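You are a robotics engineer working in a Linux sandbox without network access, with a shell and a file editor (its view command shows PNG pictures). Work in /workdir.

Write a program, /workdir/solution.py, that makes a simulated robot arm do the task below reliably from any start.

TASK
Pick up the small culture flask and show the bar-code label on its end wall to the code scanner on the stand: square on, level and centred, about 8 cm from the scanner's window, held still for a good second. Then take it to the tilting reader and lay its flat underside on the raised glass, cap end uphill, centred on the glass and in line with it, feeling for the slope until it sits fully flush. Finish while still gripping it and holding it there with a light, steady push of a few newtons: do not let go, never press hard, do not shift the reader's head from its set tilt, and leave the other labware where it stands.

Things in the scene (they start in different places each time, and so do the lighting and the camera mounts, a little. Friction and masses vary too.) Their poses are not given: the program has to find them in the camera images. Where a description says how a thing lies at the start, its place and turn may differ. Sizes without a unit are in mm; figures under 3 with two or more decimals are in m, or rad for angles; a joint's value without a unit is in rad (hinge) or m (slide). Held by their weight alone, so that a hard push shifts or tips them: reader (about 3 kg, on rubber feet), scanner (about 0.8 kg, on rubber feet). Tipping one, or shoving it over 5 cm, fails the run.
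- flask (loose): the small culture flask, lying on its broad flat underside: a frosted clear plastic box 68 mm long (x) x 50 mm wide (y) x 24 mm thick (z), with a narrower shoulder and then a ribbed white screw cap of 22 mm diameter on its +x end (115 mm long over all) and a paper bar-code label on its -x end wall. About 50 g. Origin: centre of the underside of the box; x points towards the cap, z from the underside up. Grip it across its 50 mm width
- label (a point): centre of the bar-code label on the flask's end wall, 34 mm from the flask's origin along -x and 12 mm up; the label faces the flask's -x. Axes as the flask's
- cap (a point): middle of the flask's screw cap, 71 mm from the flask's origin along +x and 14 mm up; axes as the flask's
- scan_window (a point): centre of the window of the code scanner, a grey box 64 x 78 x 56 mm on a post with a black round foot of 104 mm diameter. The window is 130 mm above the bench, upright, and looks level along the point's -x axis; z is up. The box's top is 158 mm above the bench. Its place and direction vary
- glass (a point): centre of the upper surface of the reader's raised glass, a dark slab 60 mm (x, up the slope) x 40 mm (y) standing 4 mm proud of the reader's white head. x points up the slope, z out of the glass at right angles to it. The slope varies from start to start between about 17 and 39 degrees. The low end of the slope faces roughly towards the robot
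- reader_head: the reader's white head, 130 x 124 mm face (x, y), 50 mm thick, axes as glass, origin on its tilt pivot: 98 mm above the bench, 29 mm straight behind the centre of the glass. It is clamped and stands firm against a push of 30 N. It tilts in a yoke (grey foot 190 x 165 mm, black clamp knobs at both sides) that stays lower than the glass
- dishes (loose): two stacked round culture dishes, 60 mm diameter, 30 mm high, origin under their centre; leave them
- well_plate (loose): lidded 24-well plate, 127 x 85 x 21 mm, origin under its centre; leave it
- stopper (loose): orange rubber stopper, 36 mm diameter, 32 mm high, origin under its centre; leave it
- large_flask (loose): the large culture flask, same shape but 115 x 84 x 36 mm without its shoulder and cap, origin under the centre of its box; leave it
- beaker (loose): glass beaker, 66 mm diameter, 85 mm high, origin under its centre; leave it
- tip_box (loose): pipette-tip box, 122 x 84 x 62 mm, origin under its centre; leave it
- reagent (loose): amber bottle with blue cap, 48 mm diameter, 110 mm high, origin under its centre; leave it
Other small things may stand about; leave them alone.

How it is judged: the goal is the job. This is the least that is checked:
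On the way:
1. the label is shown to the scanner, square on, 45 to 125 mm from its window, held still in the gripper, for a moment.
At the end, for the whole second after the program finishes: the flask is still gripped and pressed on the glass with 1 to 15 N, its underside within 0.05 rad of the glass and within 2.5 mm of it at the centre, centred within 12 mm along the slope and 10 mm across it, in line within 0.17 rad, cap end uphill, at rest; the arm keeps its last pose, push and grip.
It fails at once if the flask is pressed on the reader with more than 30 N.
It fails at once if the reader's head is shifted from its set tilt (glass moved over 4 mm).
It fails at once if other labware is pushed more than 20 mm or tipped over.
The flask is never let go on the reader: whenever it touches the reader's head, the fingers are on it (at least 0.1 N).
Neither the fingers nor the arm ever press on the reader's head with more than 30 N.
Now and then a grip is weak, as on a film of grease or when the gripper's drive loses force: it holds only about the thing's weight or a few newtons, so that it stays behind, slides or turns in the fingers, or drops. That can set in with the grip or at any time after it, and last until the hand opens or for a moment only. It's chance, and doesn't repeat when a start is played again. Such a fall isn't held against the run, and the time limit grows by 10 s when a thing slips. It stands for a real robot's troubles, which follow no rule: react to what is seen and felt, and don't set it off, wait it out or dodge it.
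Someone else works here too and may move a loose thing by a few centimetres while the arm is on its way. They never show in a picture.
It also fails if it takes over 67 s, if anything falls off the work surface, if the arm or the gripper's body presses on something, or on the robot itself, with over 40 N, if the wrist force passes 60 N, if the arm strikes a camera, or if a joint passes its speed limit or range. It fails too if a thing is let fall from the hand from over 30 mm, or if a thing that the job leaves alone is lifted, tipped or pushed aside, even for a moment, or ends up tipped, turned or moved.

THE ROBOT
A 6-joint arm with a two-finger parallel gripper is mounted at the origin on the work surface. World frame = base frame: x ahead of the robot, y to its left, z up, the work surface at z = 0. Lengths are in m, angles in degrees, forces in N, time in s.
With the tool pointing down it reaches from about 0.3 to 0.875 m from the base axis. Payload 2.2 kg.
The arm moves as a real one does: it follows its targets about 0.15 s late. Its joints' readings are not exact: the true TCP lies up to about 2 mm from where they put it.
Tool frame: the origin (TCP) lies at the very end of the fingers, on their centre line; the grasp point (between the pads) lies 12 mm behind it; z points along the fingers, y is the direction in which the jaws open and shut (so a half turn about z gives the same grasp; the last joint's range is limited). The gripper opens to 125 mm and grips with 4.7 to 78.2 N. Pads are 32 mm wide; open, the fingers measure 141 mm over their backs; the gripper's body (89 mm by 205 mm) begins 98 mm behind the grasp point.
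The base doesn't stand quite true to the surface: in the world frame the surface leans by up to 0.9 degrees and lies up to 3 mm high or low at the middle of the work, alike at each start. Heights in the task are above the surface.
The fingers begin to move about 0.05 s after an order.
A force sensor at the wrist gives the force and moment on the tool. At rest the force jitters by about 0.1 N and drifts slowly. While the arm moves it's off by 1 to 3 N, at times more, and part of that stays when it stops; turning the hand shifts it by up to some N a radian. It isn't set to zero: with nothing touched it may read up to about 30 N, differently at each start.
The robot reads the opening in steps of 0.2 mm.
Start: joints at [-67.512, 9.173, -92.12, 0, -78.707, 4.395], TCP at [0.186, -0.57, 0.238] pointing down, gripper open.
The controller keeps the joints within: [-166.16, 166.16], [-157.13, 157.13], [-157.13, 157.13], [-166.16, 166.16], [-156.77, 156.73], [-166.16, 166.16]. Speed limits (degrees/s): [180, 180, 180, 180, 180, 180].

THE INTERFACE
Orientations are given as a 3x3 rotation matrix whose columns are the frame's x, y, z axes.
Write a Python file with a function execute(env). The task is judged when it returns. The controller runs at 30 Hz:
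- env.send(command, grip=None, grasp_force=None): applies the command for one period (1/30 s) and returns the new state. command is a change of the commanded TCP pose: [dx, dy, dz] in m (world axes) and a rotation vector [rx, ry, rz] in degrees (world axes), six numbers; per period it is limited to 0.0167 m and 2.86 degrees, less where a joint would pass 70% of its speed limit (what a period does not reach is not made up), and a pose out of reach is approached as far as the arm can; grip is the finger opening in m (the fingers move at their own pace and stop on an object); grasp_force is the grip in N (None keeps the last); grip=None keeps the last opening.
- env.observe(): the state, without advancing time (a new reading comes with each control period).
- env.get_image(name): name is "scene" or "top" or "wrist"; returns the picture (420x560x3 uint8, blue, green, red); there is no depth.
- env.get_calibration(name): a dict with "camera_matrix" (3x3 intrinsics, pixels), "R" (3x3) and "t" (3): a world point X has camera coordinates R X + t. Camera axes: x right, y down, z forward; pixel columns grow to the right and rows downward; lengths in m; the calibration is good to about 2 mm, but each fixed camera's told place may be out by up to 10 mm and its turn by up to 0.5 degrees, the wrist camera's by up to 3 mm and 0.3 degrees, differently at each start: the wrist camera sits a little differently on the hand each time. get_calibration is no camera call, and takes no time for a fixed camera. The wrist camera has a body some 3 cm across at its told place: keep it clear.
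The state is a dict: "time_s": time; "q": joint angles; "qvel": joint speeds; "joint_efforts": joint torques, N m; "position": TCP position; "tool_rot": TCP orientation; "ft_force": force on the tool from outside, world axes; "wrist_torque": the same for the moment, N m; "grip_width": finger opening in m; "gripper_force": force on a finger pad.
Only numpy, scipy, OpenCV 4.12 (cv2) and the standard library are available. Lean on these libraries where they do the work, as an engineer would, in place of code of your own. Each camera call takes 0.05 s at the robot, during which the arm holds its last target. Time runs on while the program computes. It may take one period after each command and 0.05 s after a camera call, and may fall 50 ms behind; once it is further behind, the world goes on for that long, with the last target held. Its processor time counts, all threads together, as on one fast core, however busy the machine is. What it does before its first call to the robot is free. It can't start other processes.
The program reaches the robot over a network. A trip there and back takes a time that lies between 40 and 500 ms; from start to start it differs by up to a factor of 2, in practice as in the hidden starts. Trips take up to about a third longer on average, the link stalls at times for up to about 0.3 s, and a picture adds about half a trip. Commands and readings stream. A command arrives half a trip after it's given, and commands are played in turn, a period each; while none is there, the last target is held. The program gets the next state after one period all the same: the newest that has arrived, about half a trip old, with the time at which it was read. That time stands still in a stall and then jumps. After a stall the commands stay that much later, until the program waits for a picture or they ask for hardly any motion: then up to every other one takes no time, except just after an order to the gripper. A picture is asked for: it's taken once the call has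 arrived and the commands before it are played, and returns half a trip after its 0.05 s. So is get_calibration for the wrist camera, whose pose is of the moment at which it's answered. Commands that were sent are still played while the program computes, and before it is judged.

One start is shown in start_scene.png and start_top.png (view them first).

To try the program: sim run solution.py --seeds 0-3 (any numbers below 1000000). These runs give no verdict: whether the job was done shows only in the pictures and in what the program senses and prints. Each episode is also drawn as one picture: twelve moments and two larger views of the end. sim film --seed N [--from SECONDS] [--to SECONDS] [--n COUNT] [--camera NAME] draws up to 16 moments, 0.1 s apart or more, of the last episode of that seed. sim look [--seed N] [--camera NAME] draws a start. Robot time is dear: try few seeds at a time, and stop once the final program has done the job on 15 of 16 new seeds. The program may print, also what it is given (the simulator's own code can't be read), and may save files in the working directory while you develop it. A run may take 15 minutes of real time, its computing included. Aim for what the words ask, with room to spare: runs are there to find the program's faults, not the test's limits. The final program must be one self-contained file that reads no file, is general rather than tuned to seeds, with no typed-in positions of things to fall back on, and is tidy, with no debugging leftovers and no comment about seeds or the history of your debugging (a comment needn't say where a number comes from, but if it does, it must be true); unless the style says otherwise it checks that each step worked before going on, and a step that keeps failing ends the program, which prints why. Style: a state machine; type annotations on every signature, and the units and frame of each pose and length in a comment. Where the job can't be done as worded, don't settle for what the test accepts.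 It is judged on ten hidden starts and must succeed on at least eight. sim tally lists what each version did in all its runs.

View /workdir/start_scene.png

View /workdir/start_top.png

```bash
cd /workdir; ls -la; sim --help; sim run --help; sim look --help; sim film --help; nproc; python3 -c "import cv2,scipy,numpy;print(cv2.__version__,scipy.__version__,numpy.__version__)"; pip list 2>/dev/null
```

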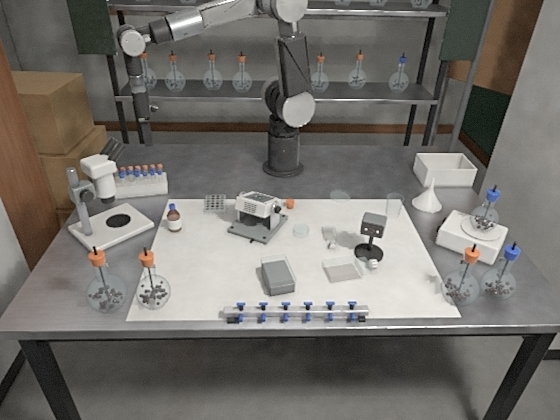

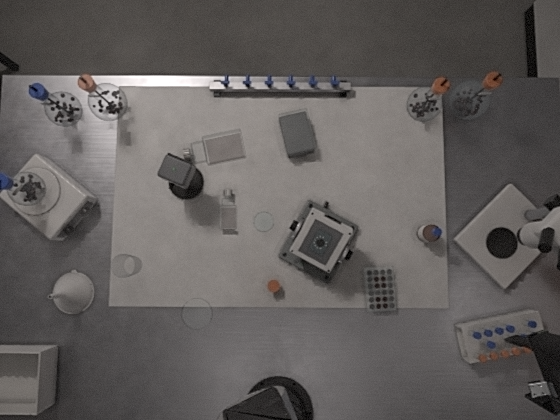

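```text
total 660
drwxr-xr-x  3 agent agent   4096 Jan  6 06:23 .
drwxr-xr-x 23 root  root    4096 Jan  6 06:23 ..
drwxr-xr-x  2 agent agent   4096 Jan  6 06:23 pics
-rw-r--r--  1 agent agent 333974 Jan  1  1970 start_scene.png
-rw-r--r--  1 agent agent 324667 Jan  1  1970 start_top.png
usage: sim [-h] {run,look,film,tally} ...

positional arguments:
  {run,look,film,tally}

options:
  -h, --help            show this help message and exit
usage: sim run [-h] [--seeds SEEDS] [--film] program

positional arguments:
  program

options:
  -h, --help     show this help message and exit
  --seeds SEEDS
  --film
usage: sim look [-h] [--seed SEED] [--camera CAMERA]

options:
  -h, --help       show this help message and exit
  --seed SEED
  --camera CAMERA
usage: sim film [-h] [--seed SEED] [--from START] [--to STOP] [--n N]
                [--camera CAMERA]

options:
  -h, --help       show this help message and exit
  --seed SEED
  --from START
  --to STOP
  --n N
  --camera CAMERA
4
4.12.0 1.16.1 2.3.5
```

```bash
cd /workdir; for s in 0 1 2 3 4 5; do sim look --seed $s --camera top; sim look --seed $s --camera scene; done; sim look --seed 0 --camera wrist; ls pics; sim tally
```

```text
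picture: /workdir/pics/look_1.png
picture: /workdir/pics/look_2.png
picture: /workdir/pics/look_3.png
picture: /workdir/pics/look_4.png
picture: /workdir/pics/look_5.png
picture: /workdir/pics/look_6.png
picture: /workdir/pics/look_7.png
picture: /workdir/pics/look_8.png
picture: /workdir/pics/look_9.png
picture: /workdir/pics/look_10.png
picture: /workdir/pics/look_11.png
picture: /workdir/pics/look_12.png
picture: /workdir/pics/look_13.png
look_1.png
look_10.png
look_11.png
look_12.png
look_13.png
look_2.png
look_3.png
look_4.png
look_5.png
look_6.png
look_7.png
look_8.png
look_9.png
no runs yet
```

```bash
cd /workdir; cat > m.py <<E
import cv2,numpy as np
t=[cv2.imread(f'pics/look_{i}.png') for i in range(1,13)]
print(t[0].shape)
a=[cv2.resize(x[60:340,90:470],None,fx=2,fy=2,interpolation=cv2.INTER_CUBIC) for x in t[0::2]]
cv2.imwrite('a.png',np.vstack([np.hstack(a[i:i+2]) for i in (0,2,4)]))
a=[cv2.resize(x[150:340,100:480],None,fx=2,fy=2,interpolation=cv2.INTER_CUBIC) for x in t[1::2]]
cv2.imwrite('b.png',np.vstack([np.hstack(a[i:i+2]) for i in (0,2,4)]))
E
python3 m.py
```

View /workdir/a.png

View /workdir/b.png

View /workdir/pics/look_13.png

```text
(420, 560, 3)
```

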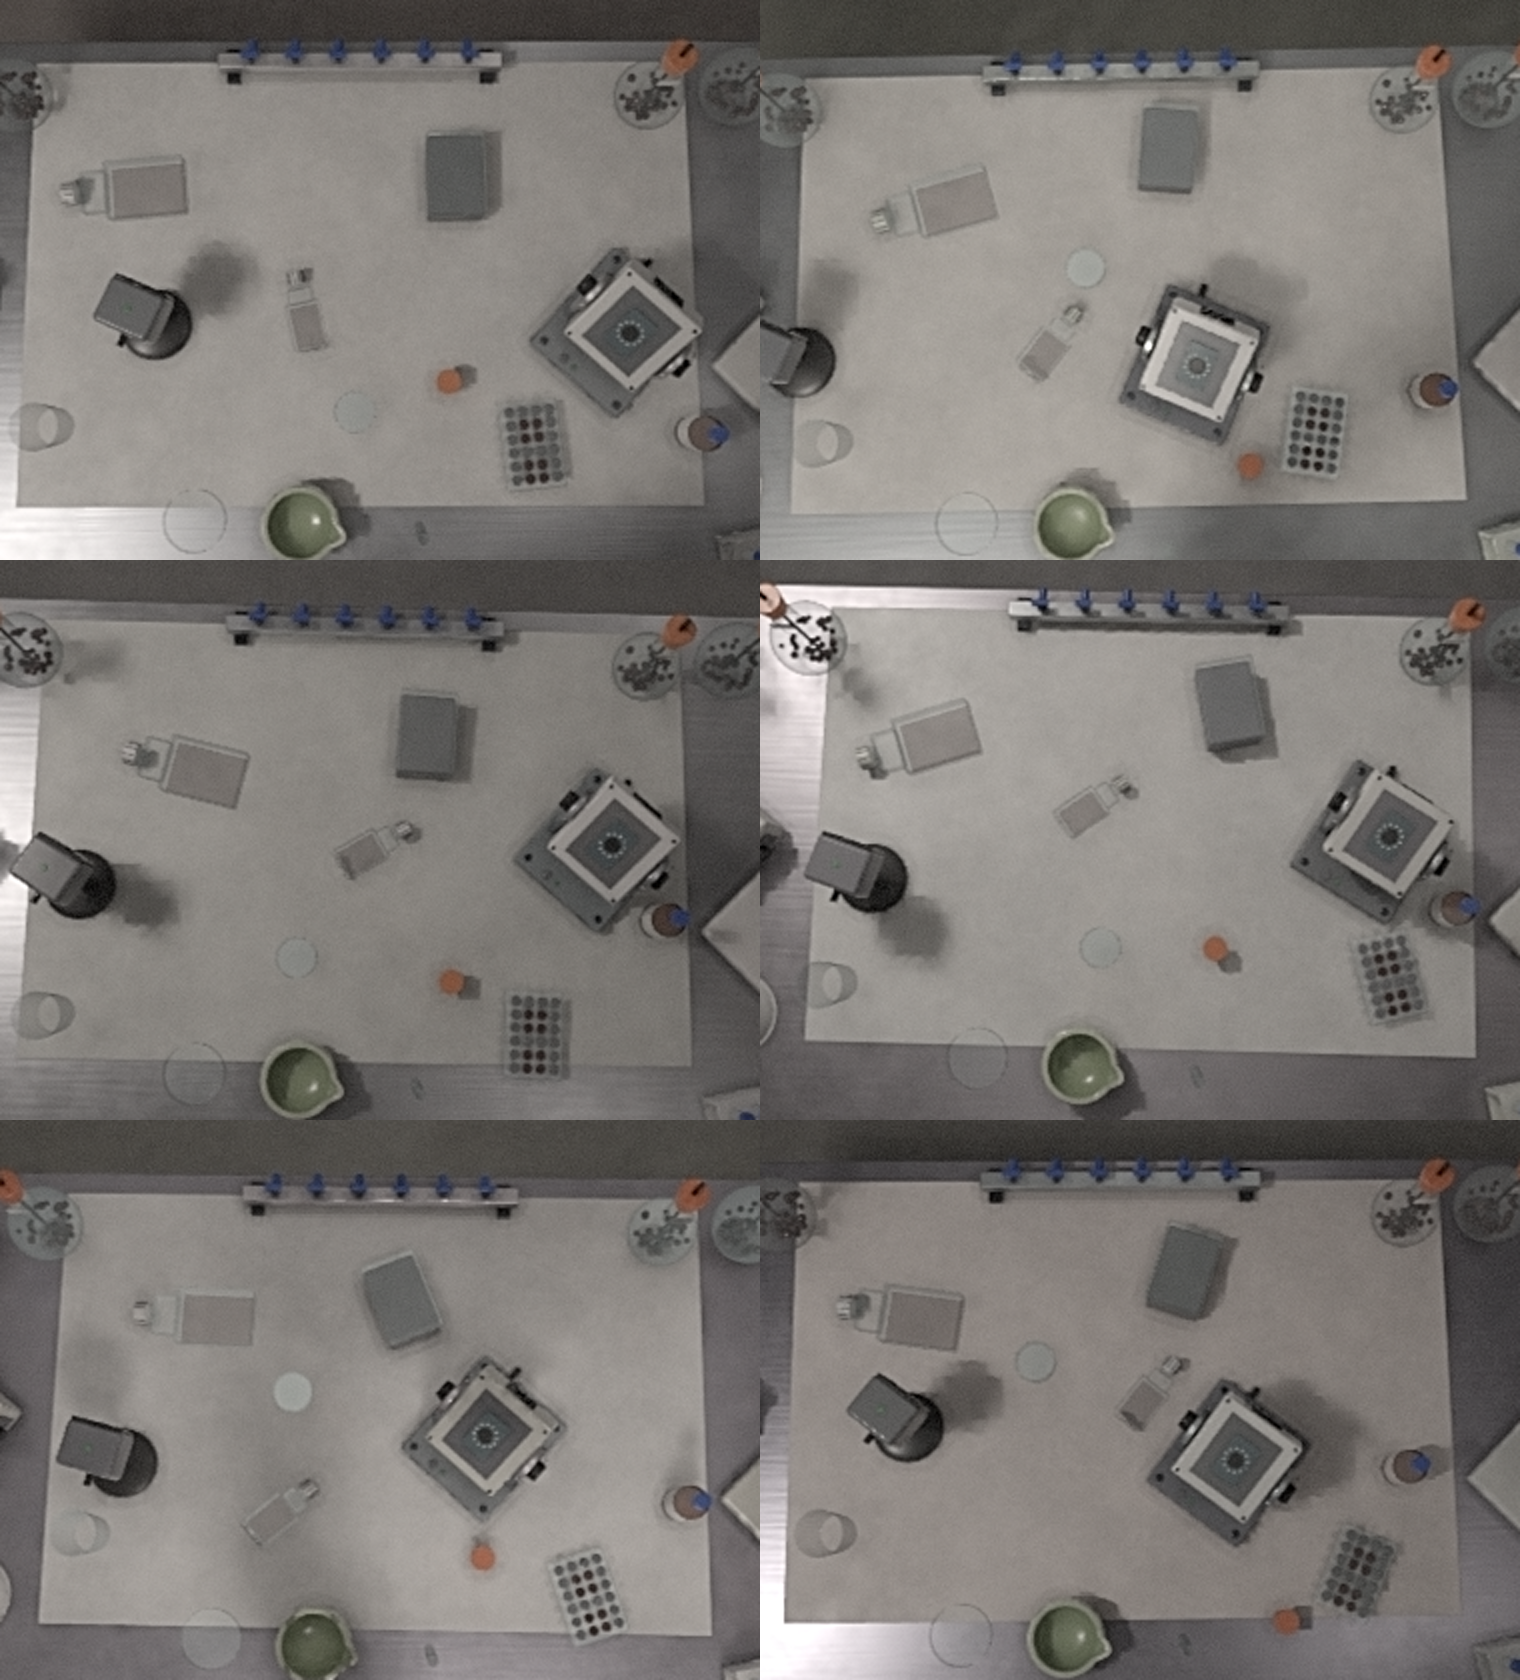

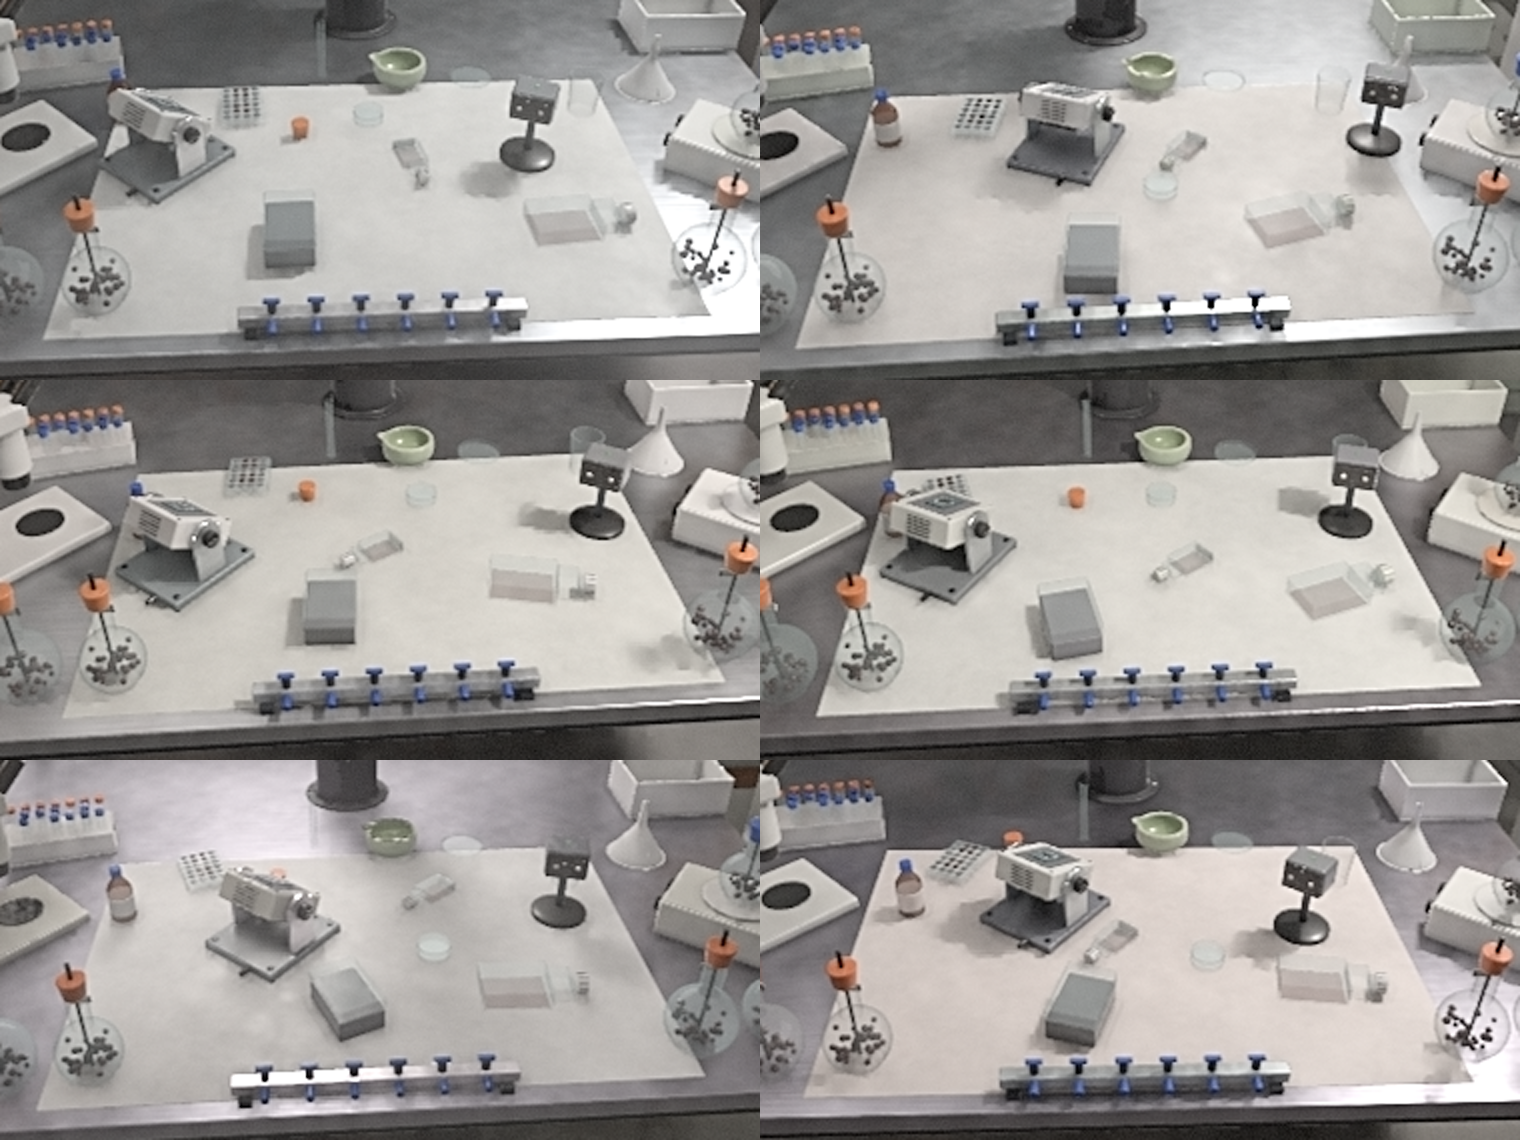

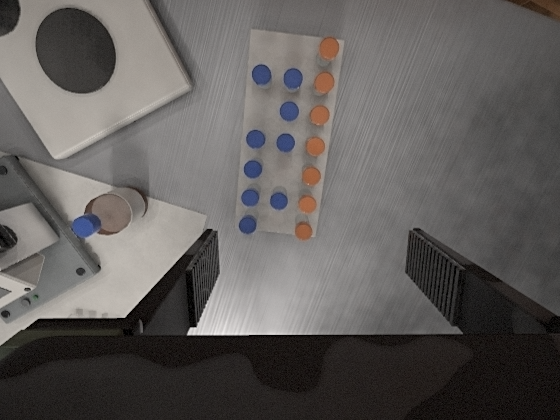

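```bash
cd /workdir; mkdir -p d; cat > e1.py <<'E'
import numpy as np,cv2,pickle,time
from scipy.spatial.transform import Rotation as Ro
np.set_printoptions(precision=4,suppress=True,linewidth=150)
def execute(env):
    s=env.observe(); print(s)
    D={'shots':[],'log':[]}
    for n in ('top','scene','wrist'):
        c=env.get_calibration(n); print(n,c, -np.array(c['R']).T@c['t']); D['shots'].append((n,env.get_image(n),c,env.observe()))
    c=D['shots'][-1][2];R=np.array(s['tool_rot']);p=np.array(s['position'])
    print('cam in tool',R.T@(-np.array(c['R']).T@c['t']-p),R.T@np.array(c['R']).T)
    cur=[p.copy(),R.copy()]
    def go(p,R,T):
        n=int(T*30);p0,R0=cur;rv=Ro.from_matrix(R@R0.T).as_rotvec(degrees=True);u0=0
        for i in range(1,n+1):
            x=i/n;u=3*x*x-2*x**3
            s=env.send(np.r_[(p-p0)*(u-u0),rv*(u-u0)]);u0=u;D['log'].append(s)
        cur[:]=p,R
        for i in range(15):D['log'].append(env.send(np.zeros(6)))
        t=env.observe()['time_s'];im=env.get_image('wrist');t1=env.observe()['time_s'];c=env.get_calibration('wrist');s=env.observe();D['shots'].append(('wrist',im,c,s));print(t,t1,s['time_s'],s['q'],s['position']-p,s['ft_force'],s['wrist_torque'])
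    Rz=lambda a:Ro.from_euler('z',a,degrees=True).as_matrix()
    Ry=lambda a:Ro.from_euler('y',a,degrees=True).as_matrix()
    go(np.array([.3,-.45,.3]),Rz(20)@R,1.5)
    go(np.array([.45,-.2,.3]),Rz(60)@R,2)
    go(np.array([.5,.05,.25]),Rz(72)@R,2)
    go(np.array([.45,.3,.28]),Rz(72)@R,2)
    go(np.array([.4,.25,.28]),Ry(-25)@Rz(100)@R,2)
    pickle.dump(D,open('d/e1.pkl','wb'))
E
sim run e1.py --seeds 0
```

```text
seed 0: ran (15.77 s)
  peaks (forces smoothed over 0.04 s; joint_speed as a share of its limit): {'wrist_N': 1.55, 'joint_speed': 0.14}
  printed:
    {'time_s': 0.0, 'q': array([-67.5136,   9.5259, -92.6887,   0.1297, -78.7123,   4.3919]), 'qvel': array([ 0.0057,  0.3607, -0.7436,  0.0679, -0.2354, -0.0072]), 'joint_efforts': array([  0.3473, -39.5857,  29.9523,  -1.7469,  -0.1054,   0.0077]), 'position': array([ 0.185 , -0.5647,  0.2294]), 'tool_rot': array([[ 0.3101, -0.9507, -0.0041],
           [-0.9506, -0.3101,  0.0158],
           [-0.0163, -0.001 , -0.9999]]), 'ft_force': array([  3.7797,   7.3101, -12.2474]), 'wrist_torque': array([ 0.2373, -0.0127,  0.0666]), 'gripper_force': 0.0, 'grip_width': 0.12509499999999998}
    top {'camera_matrix': array([[424.5627,   0.    , 280.1388],
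           [  0.    , 424.5627, 215.295 ],
           [  0.    ,   0.    ,   1.    ]]), 'R': array([[-0.0102, -0.9999,  0.0024],
           [-0.9941,  0.0098, -0.1084],
           [ 0.1083, -0.0035, -0.9941]]), 't': array([-0.0229,  0.5729,  1.1816])} [ 0.4413 -0.0244  1.2368]
    scene {'camera_matrix': array([[417.682 ,   0.    , 280.0383],
           [  0.    , 417.682 , 210.8147],
           [  0.    ,   0.    ,   1.    ]]), 'R': array([[ 0.0526,  0.9986,  0.0074],
           [ 0.5601, -0.0233, -0.8281],
           [-0.8268,  0.0477, -0.5605]]), 't': array([-0.0201, -0.2225,  2.0036])} [ 1.7822 -0.0808  0.9389]
    wrist {'camera_matrix': array([[324.5644,   0.    , 282.3681],
           [  0.    , 324.5644, 209.1643],
           [  0.    ,   0.    ,   1.    ]]), 'R': array([[-0.9508, -0.3097, -0.0002],
           [-0.2995,  0.9195,  0.2547],
           [-0.0787,  0.2422, -0.967 ]]), 't': array([0.0202, 0.5418, 0.5898])} [ 0.2279 -0.6348  0.4324]
    cam in tool [ 0.0766 -0.0193 -0.2042] [[-0.0005 -0.9711 -0.2389]
     [ 1.     -0.0007  0.0007]
     [-0.0008 -0.2389  0.9711]]
    2.7083 2.9417 3.0417 [-51.6999   0.221  -94.1244  -0.0051 -85.6567   0.218 ] [ 0.0013 -0.0057  0.009 ] [  1.0997   7.4679 -12.8679] [0.2451 0.0748 0.0542]
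    5.5417 5.7667 5.8833 [ -19.1859   -6.9852 -101.0088   -0.0017  -85.9924   -7.2663] [ 0.0012 -0.0057  0.0091] [ -3.0129   5.0465 -12.6853] [0.1129 0.1531 0.0525]
    8.3917 8.625 8.725 [  10.2874   -5.0679 -104.5416   -0.0033  -80.5248   10.2021] [ 0.0014 -0.0057  0.0091] [ -3.7143   3.8867 -12.6579] [0.0656 0.1583 0.0387]
    11.225 11.45 11.5667 [ 37.9918  -0.5672 -97.0182   0.0076 -83.5514  37.9111] [ 0.0014 -0.0057  0.0091] [ -3.8899   3.9462 -12.8427] [0.0676 0.1765 0.0344]
    14.0667 14.2917 14.4167 [  53.1722  -30.7572 -127.4509  -21.2356  -69.0744   30.2472] [ 0.0014 -0.0056  0.0091] [ -3.6343   0.9969 -15.4443] [-0.0665  0.9914  0.039 ]
seed 0 drawn, picture: /workdir/pics/film_1_0.png
1 run
```

```bash
cd /workdir; cat > m.py <<E
import cv2,numpy as np,pickle
np.set_printoptions(precision=4,suppress=True,linewidth=150)
D=pickle.load(open('d/e1.pkl','rb'))
a=[cv2.resize(x[1],None,fx=1.5,fy=1.5,interpolation=cv2.INTER_CUBIC) for x in D['shots'][2:]]
cv2.imwrite('a.png',np.vstack([np.hstack(a[i:i+2]) for i in (0,2,4)]))
for n,im,c,s in D['shots'][2:]:
  R=s['tool_rot'];print(R.T@(-c['R'].T@c['t']-s['position']),(R.T@c['R'].T).ravel())
for s in D['log'][:70:2]:print(s['time_s'],s['position'],s['ft_force'])
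E
python3 m.py
```

View /workdir/a.png

View /workdir/pics/film_1_0.png

```text
[ 0.0767 -0.0194 -0.2045] [-0.0004 -0.9712 -0.2384  1.     -0.0005  0.0006 -0.0008 -0.2384  0.9712]
[ 0.0767 -0.0194 -0.2046] [-0.0004 -0.9712 -0.2382  1.     -0.0005  0.0007 -0.0008 -0.2382  0.9712]
[ 0.0767 -0.0194 -0.2046] [-0.0003 -0.9712 -0.2382  1.     -0.0005  0.0007 -0.0008 -0.2382  0.9712]
[ 0.0767 -0.0193 -0.2046] [-0.0004 -0.9712 -0.2382  1.     -0.0006  0.0007 -0.0008 -0.2382  0.9712]
[ 0.0767 -0.0194 -0.2046] [-0.0004 -0.9712 -0.2382  1.     -0.0006  0.0007 -0.0008 -0.2382  0.9712]
[ 0.0767 -0.0194 -0.2046] [-0.0004 -0.9712 -0.2382  1.     -0.0006  0.0007 -0.0008 -0.2382  0.9712]
0.7417 [ 0.1849 -0.5646  0.2293] [  3.555    7.3271 -12.6312]
0.8083 [ 0.1849 -0.5646  0.2292] [  3.4926   7.2814 -12.7607]
0.8667 [ 0.1849 -0.5645  0.2291] [  3.5687   7.37   -13.0015]
0.9417 [ 0.1849 -0.5646  0.2293] [  3.5578   6.991  -12.6664]
1.0083 [ 0.1851 -0.5643  0.2297] [  3.2703   7.6317 -13.9305]
1.0667 [ 0.1867 -0.5639  0.2321] [  3.0078   8.0282 -13.263 ]
1.1333 [ 0.1896 -0.5627  0.236 ] [  3.3932   7.624  -13.0463]
1.2083 [ 0.1944 -0.5602  0.2412] [  3.7663   8.2429 -13.5414]
1.275 [ 0.1999 -0.5571  0.2464] [  2.563    6.7122 -12.3807]
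1.3333 [ 0.2049 -0.5528  0.2502] [  1.804    7.3124 -12.8126]
1.4083 [ 0.2117 -0.5457  0.2543] [  2.6066   8.3761 -13.5668]
1.475 [ 0.2184 -0.5389  0.2582] [  2.8566   7.6503 -12.5643]
1.5417 [ 0.2255 -0.5318  0.2625] [  2.2185   8.4793 -12.9258]
1.6083 [ 0.2328 -0.5245  0.2671] [  2.587    9.0286 -11.9222]
1.6667 [ 0.2394 -0.518   0.2712] [  3.1634   6.7294 -12.5819]
1.7417 [ 0.2479 -0.5095  0.2764] [  2.5385   7.9487 -12.5705]
1.8083 [ 0.2554 -0.502   0.2809] [  1.7571   8.2751 -13.5343]
1.875 [ 0.2627 -0.4947  0.2854] [  2.4092   7.4634 -12.5808]
1.9333 [ 0.2689 -0.4885  0.2892] [  3.1533   7.7718 -12.2773]
2.0 [ 0.2756 -0.4818  0.2933] [  2.043    7.4469 -12.301 ]
2.075 [ 0.2823 -0.4748  0.2972] [  1.8246   7.6123 -12.8179]
2.1417 [ 0.2875 -0.4691  0.3001] [  0.9806   8.5786 -12.3861]
2.2083 [ 0.2919 -0.4643  0.3025] [  0.3      7.6452 -12.3813]
2.275 [ 0.2954 -0.4603  0.3044] [  2.1037   8.4791 -12.4398]
2.3417 [ 0.2982 -0.4578  0.3063] [  1.9192   8.3893 -12.6529]
2.4083 [ 0.3    -0.4565  0.3077] [  1.9121   7.8167 -12.6992]
2.4667 [ 0.3006 -0.456   0.3083] [  1.3627   7.7737 -12.6215]
2.5333 [ 0.3007 -0.4558  0.3084] [  0.747    7.4484 -12.7123]
2.6083 [ 0.3008 -0.4557  0.3084] [  1.252    7.4053 -13.0089]
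2.675 [ 0.3008 -0.4558  0.3085] [  1.1999   7.5176 -12.9207]
3.0833 [ 0.3013 -0.4557  0.309 ] [  1.284    7.4331 -12.9335]
3.15 [ 0.3013 -0.4556  0.309 ] [  1.3296   7.4163 -13.1361]
3.2167 [ 0.3013 -0.4556  0.309 ] [  1.2917   7.3508 -12.7438]
3.275 [ 0.3015 -0.4556  0.3091] [  1.0811   7.3056 -12.9313]
3.35 [ 0.3023 -0.455   0.3096] [  0.585    6.5215 -12.8813]
```

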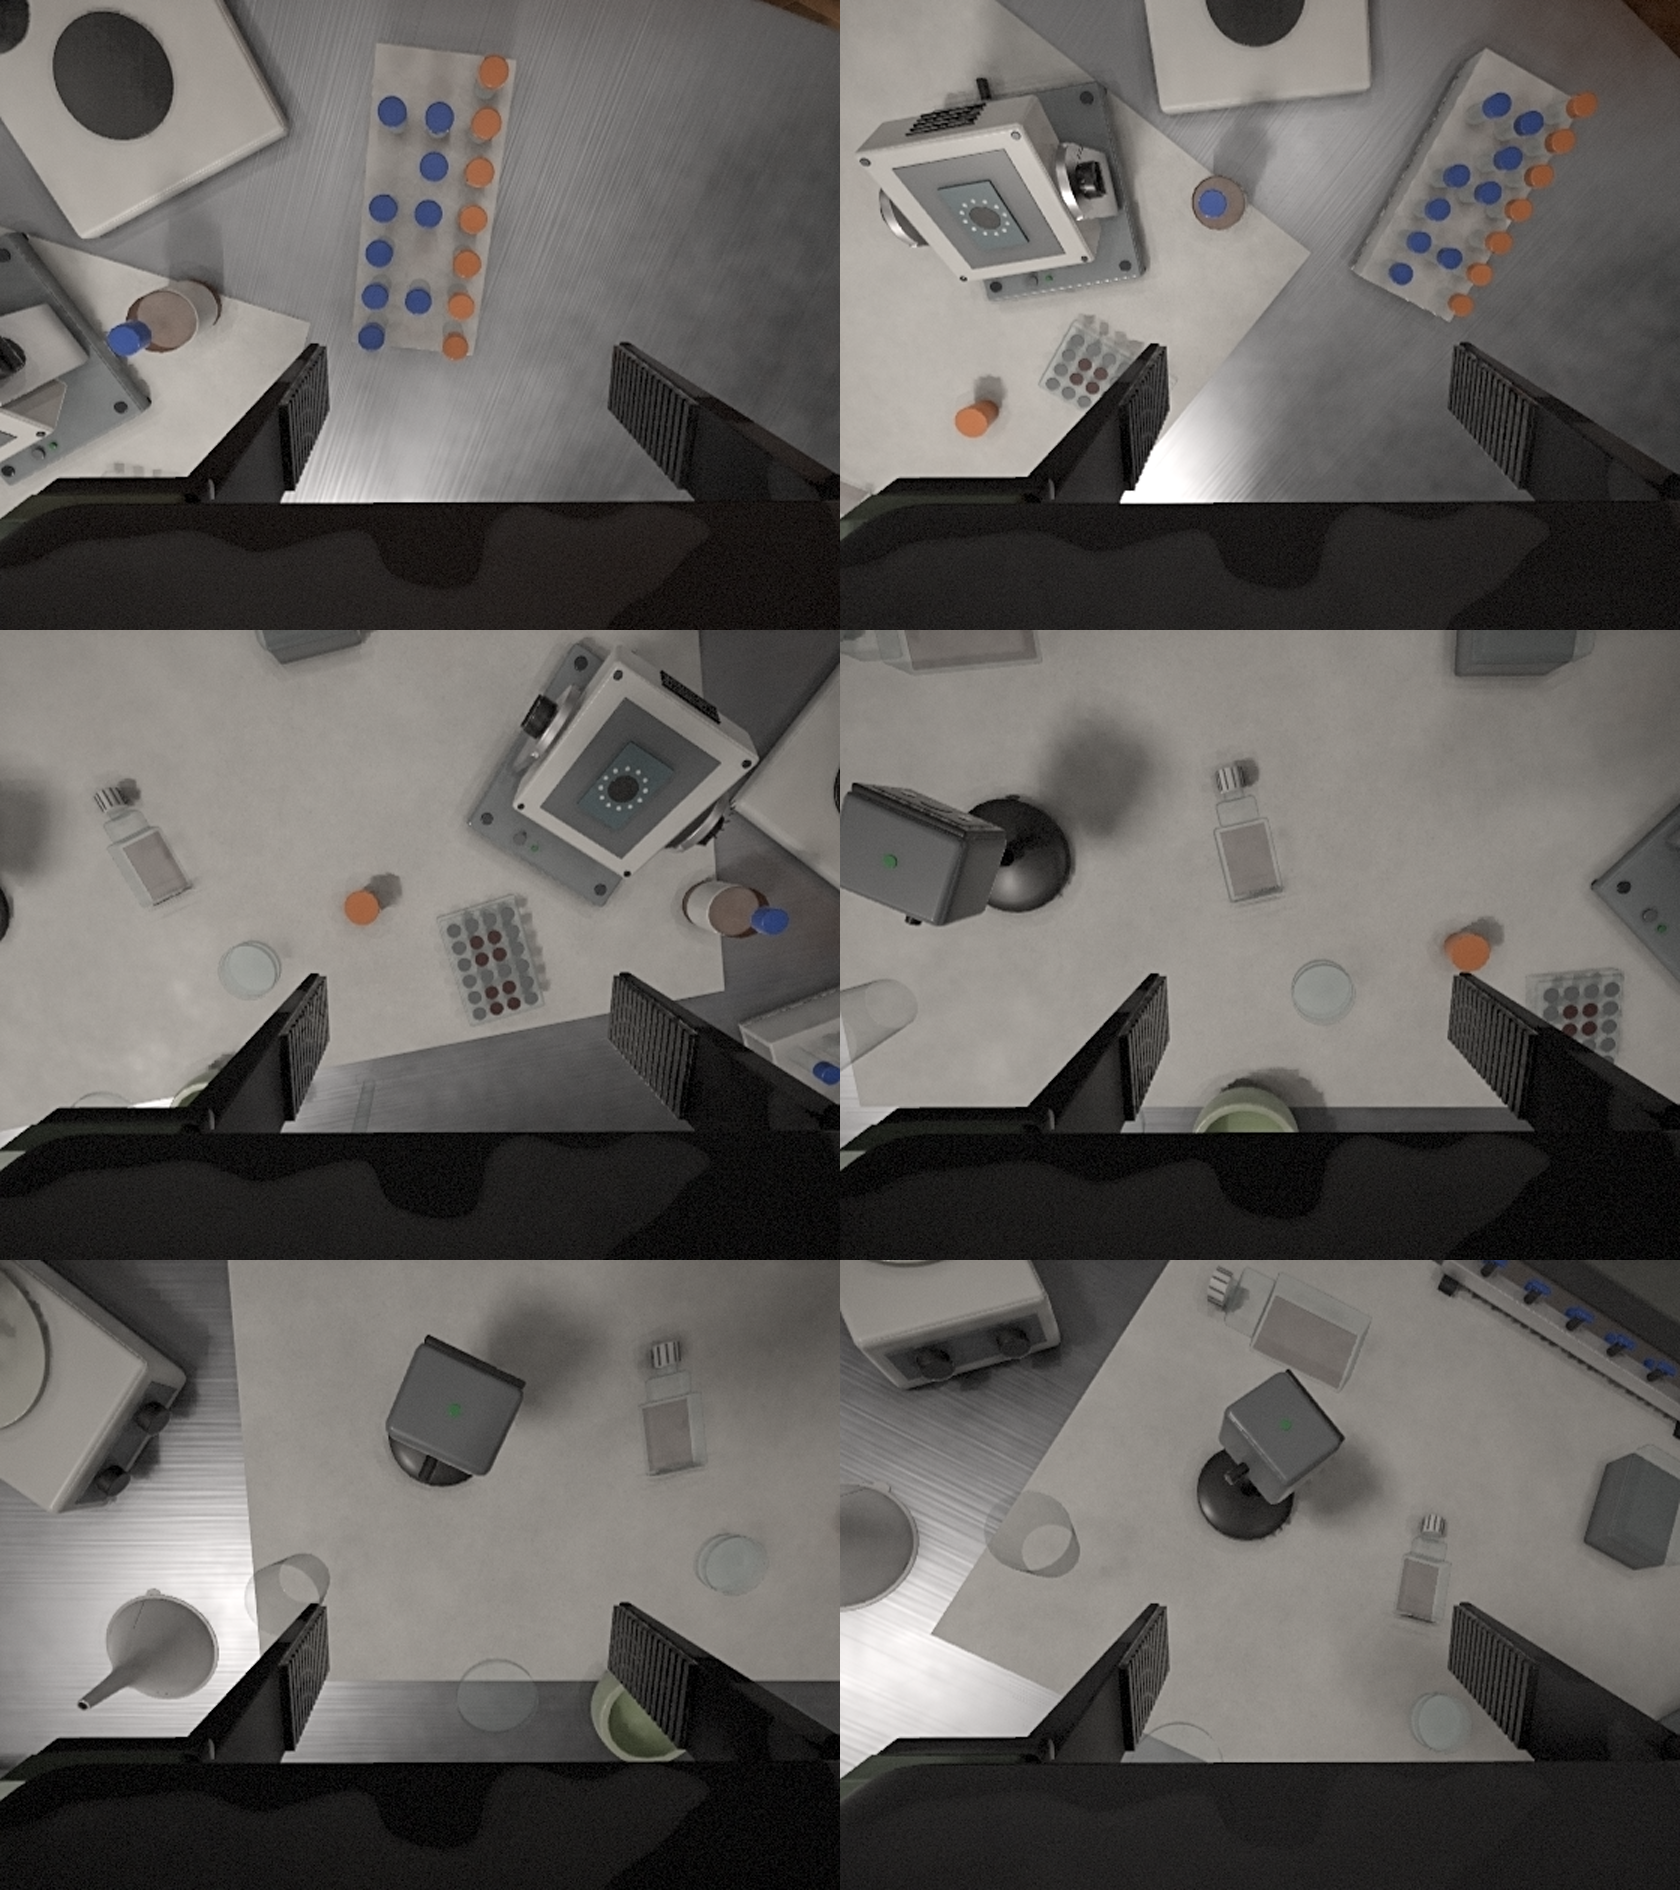

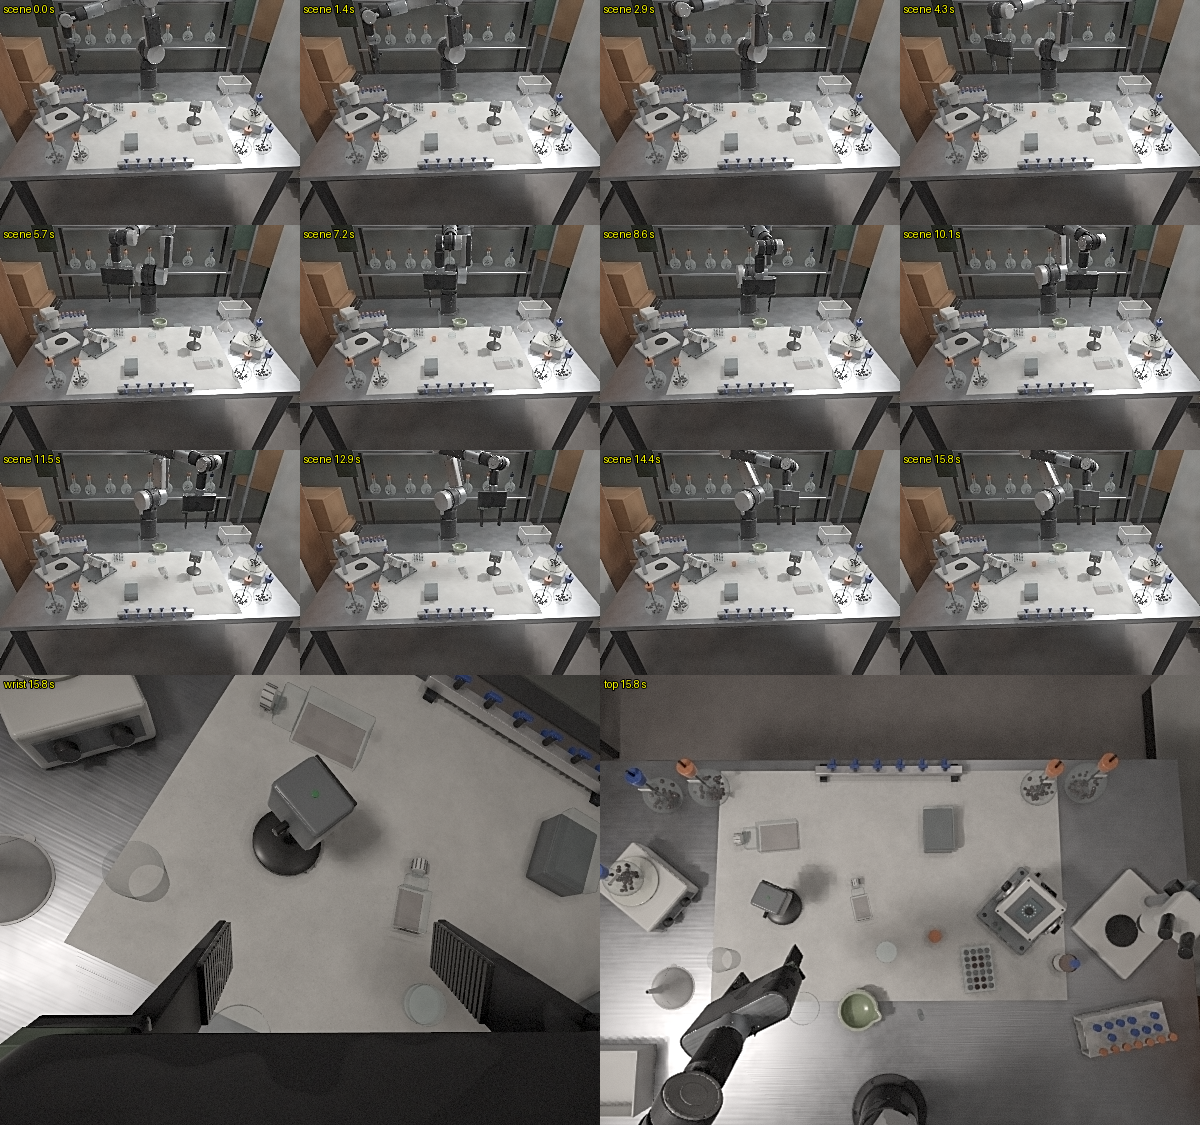

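```bash
cd /workdir; mkdir -p tops; for s in $(seq 0 39); do f=$(sim look --seed $s --camera top | awk '{print $2}'); mv $f tops/$s.png; done
cat > u.py <<E
import cv2,numpy as np,pickle
from scipy.spatial.transform import Rotation as Ro
np.set_printoptions(precision=4,suppress=True,linewidth=170)
def rect(im,c,o,ex,ey,half,res):
    n=int(2*half/res)
    A=np.c_[np.array(ex)*res,np.array(ey)*res,np.array(o)-half*(np.array(ex)+ey)]
    H=c['camera_matrix']@(c['R']@A+np.outer(c['t'],[0,0,1]))
    return cv2.warpPerspective(im,H,(n,n),flags=cv2.INTER_CUBIC|cv2.WARP_INVERSE_MAP)
def back(c,uv,z):
    o=-c['R'].T@c['t'];d=c['R'].T@np.linalg.solve(c['camera_matrix'],[*uv,1]);return o+d*(z-o[2])/d[2]
def grid(a,n):
    a=list(a)
    while len(a)%n:a.append(a[0]*0)
    return np.vstack([np.hstack(a[i:i+n]) for i in range(0,len(a),n)])
E
cat > m.py <<E
from u import *
D=pickle.load(open('d/e1.pkl','rb'))['shots']
print(back(D[5][2],((1248-840)/1.5,(860-630)/1.5),.01),back(D[5][2],((1230-840)/1.5,(778-630)/1.5),.014))
print(back(D[6][2],(455/1.5,(1409-1260)/1.5),.158),back(D[5][2],((890-840)/1.5,(861-630)/1.5),.158))
print(back(D[4][2],(623/1.5,(788-630)/1.5),.123),back(D[3][2],((984-840)/1.5,(216)/1.5),.123))
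cv2.imwrite('a.png',grid([cv2.imread(f'tops/{i}.png')[70:330,70:490] for i in range(6,30)],4))
E
python3 m.py
```

View /workdir/a.png

```text
[0.5462 0.0777 0.01  ] [0.6175 0.0929 0.014 ]
[0.5569 0.2929 0.158 ] [0.5557 0.2951 0.158 ]
[ 0.525 -0.358  0.123] [ 0.5266 -0.3556  0.123 ]
```

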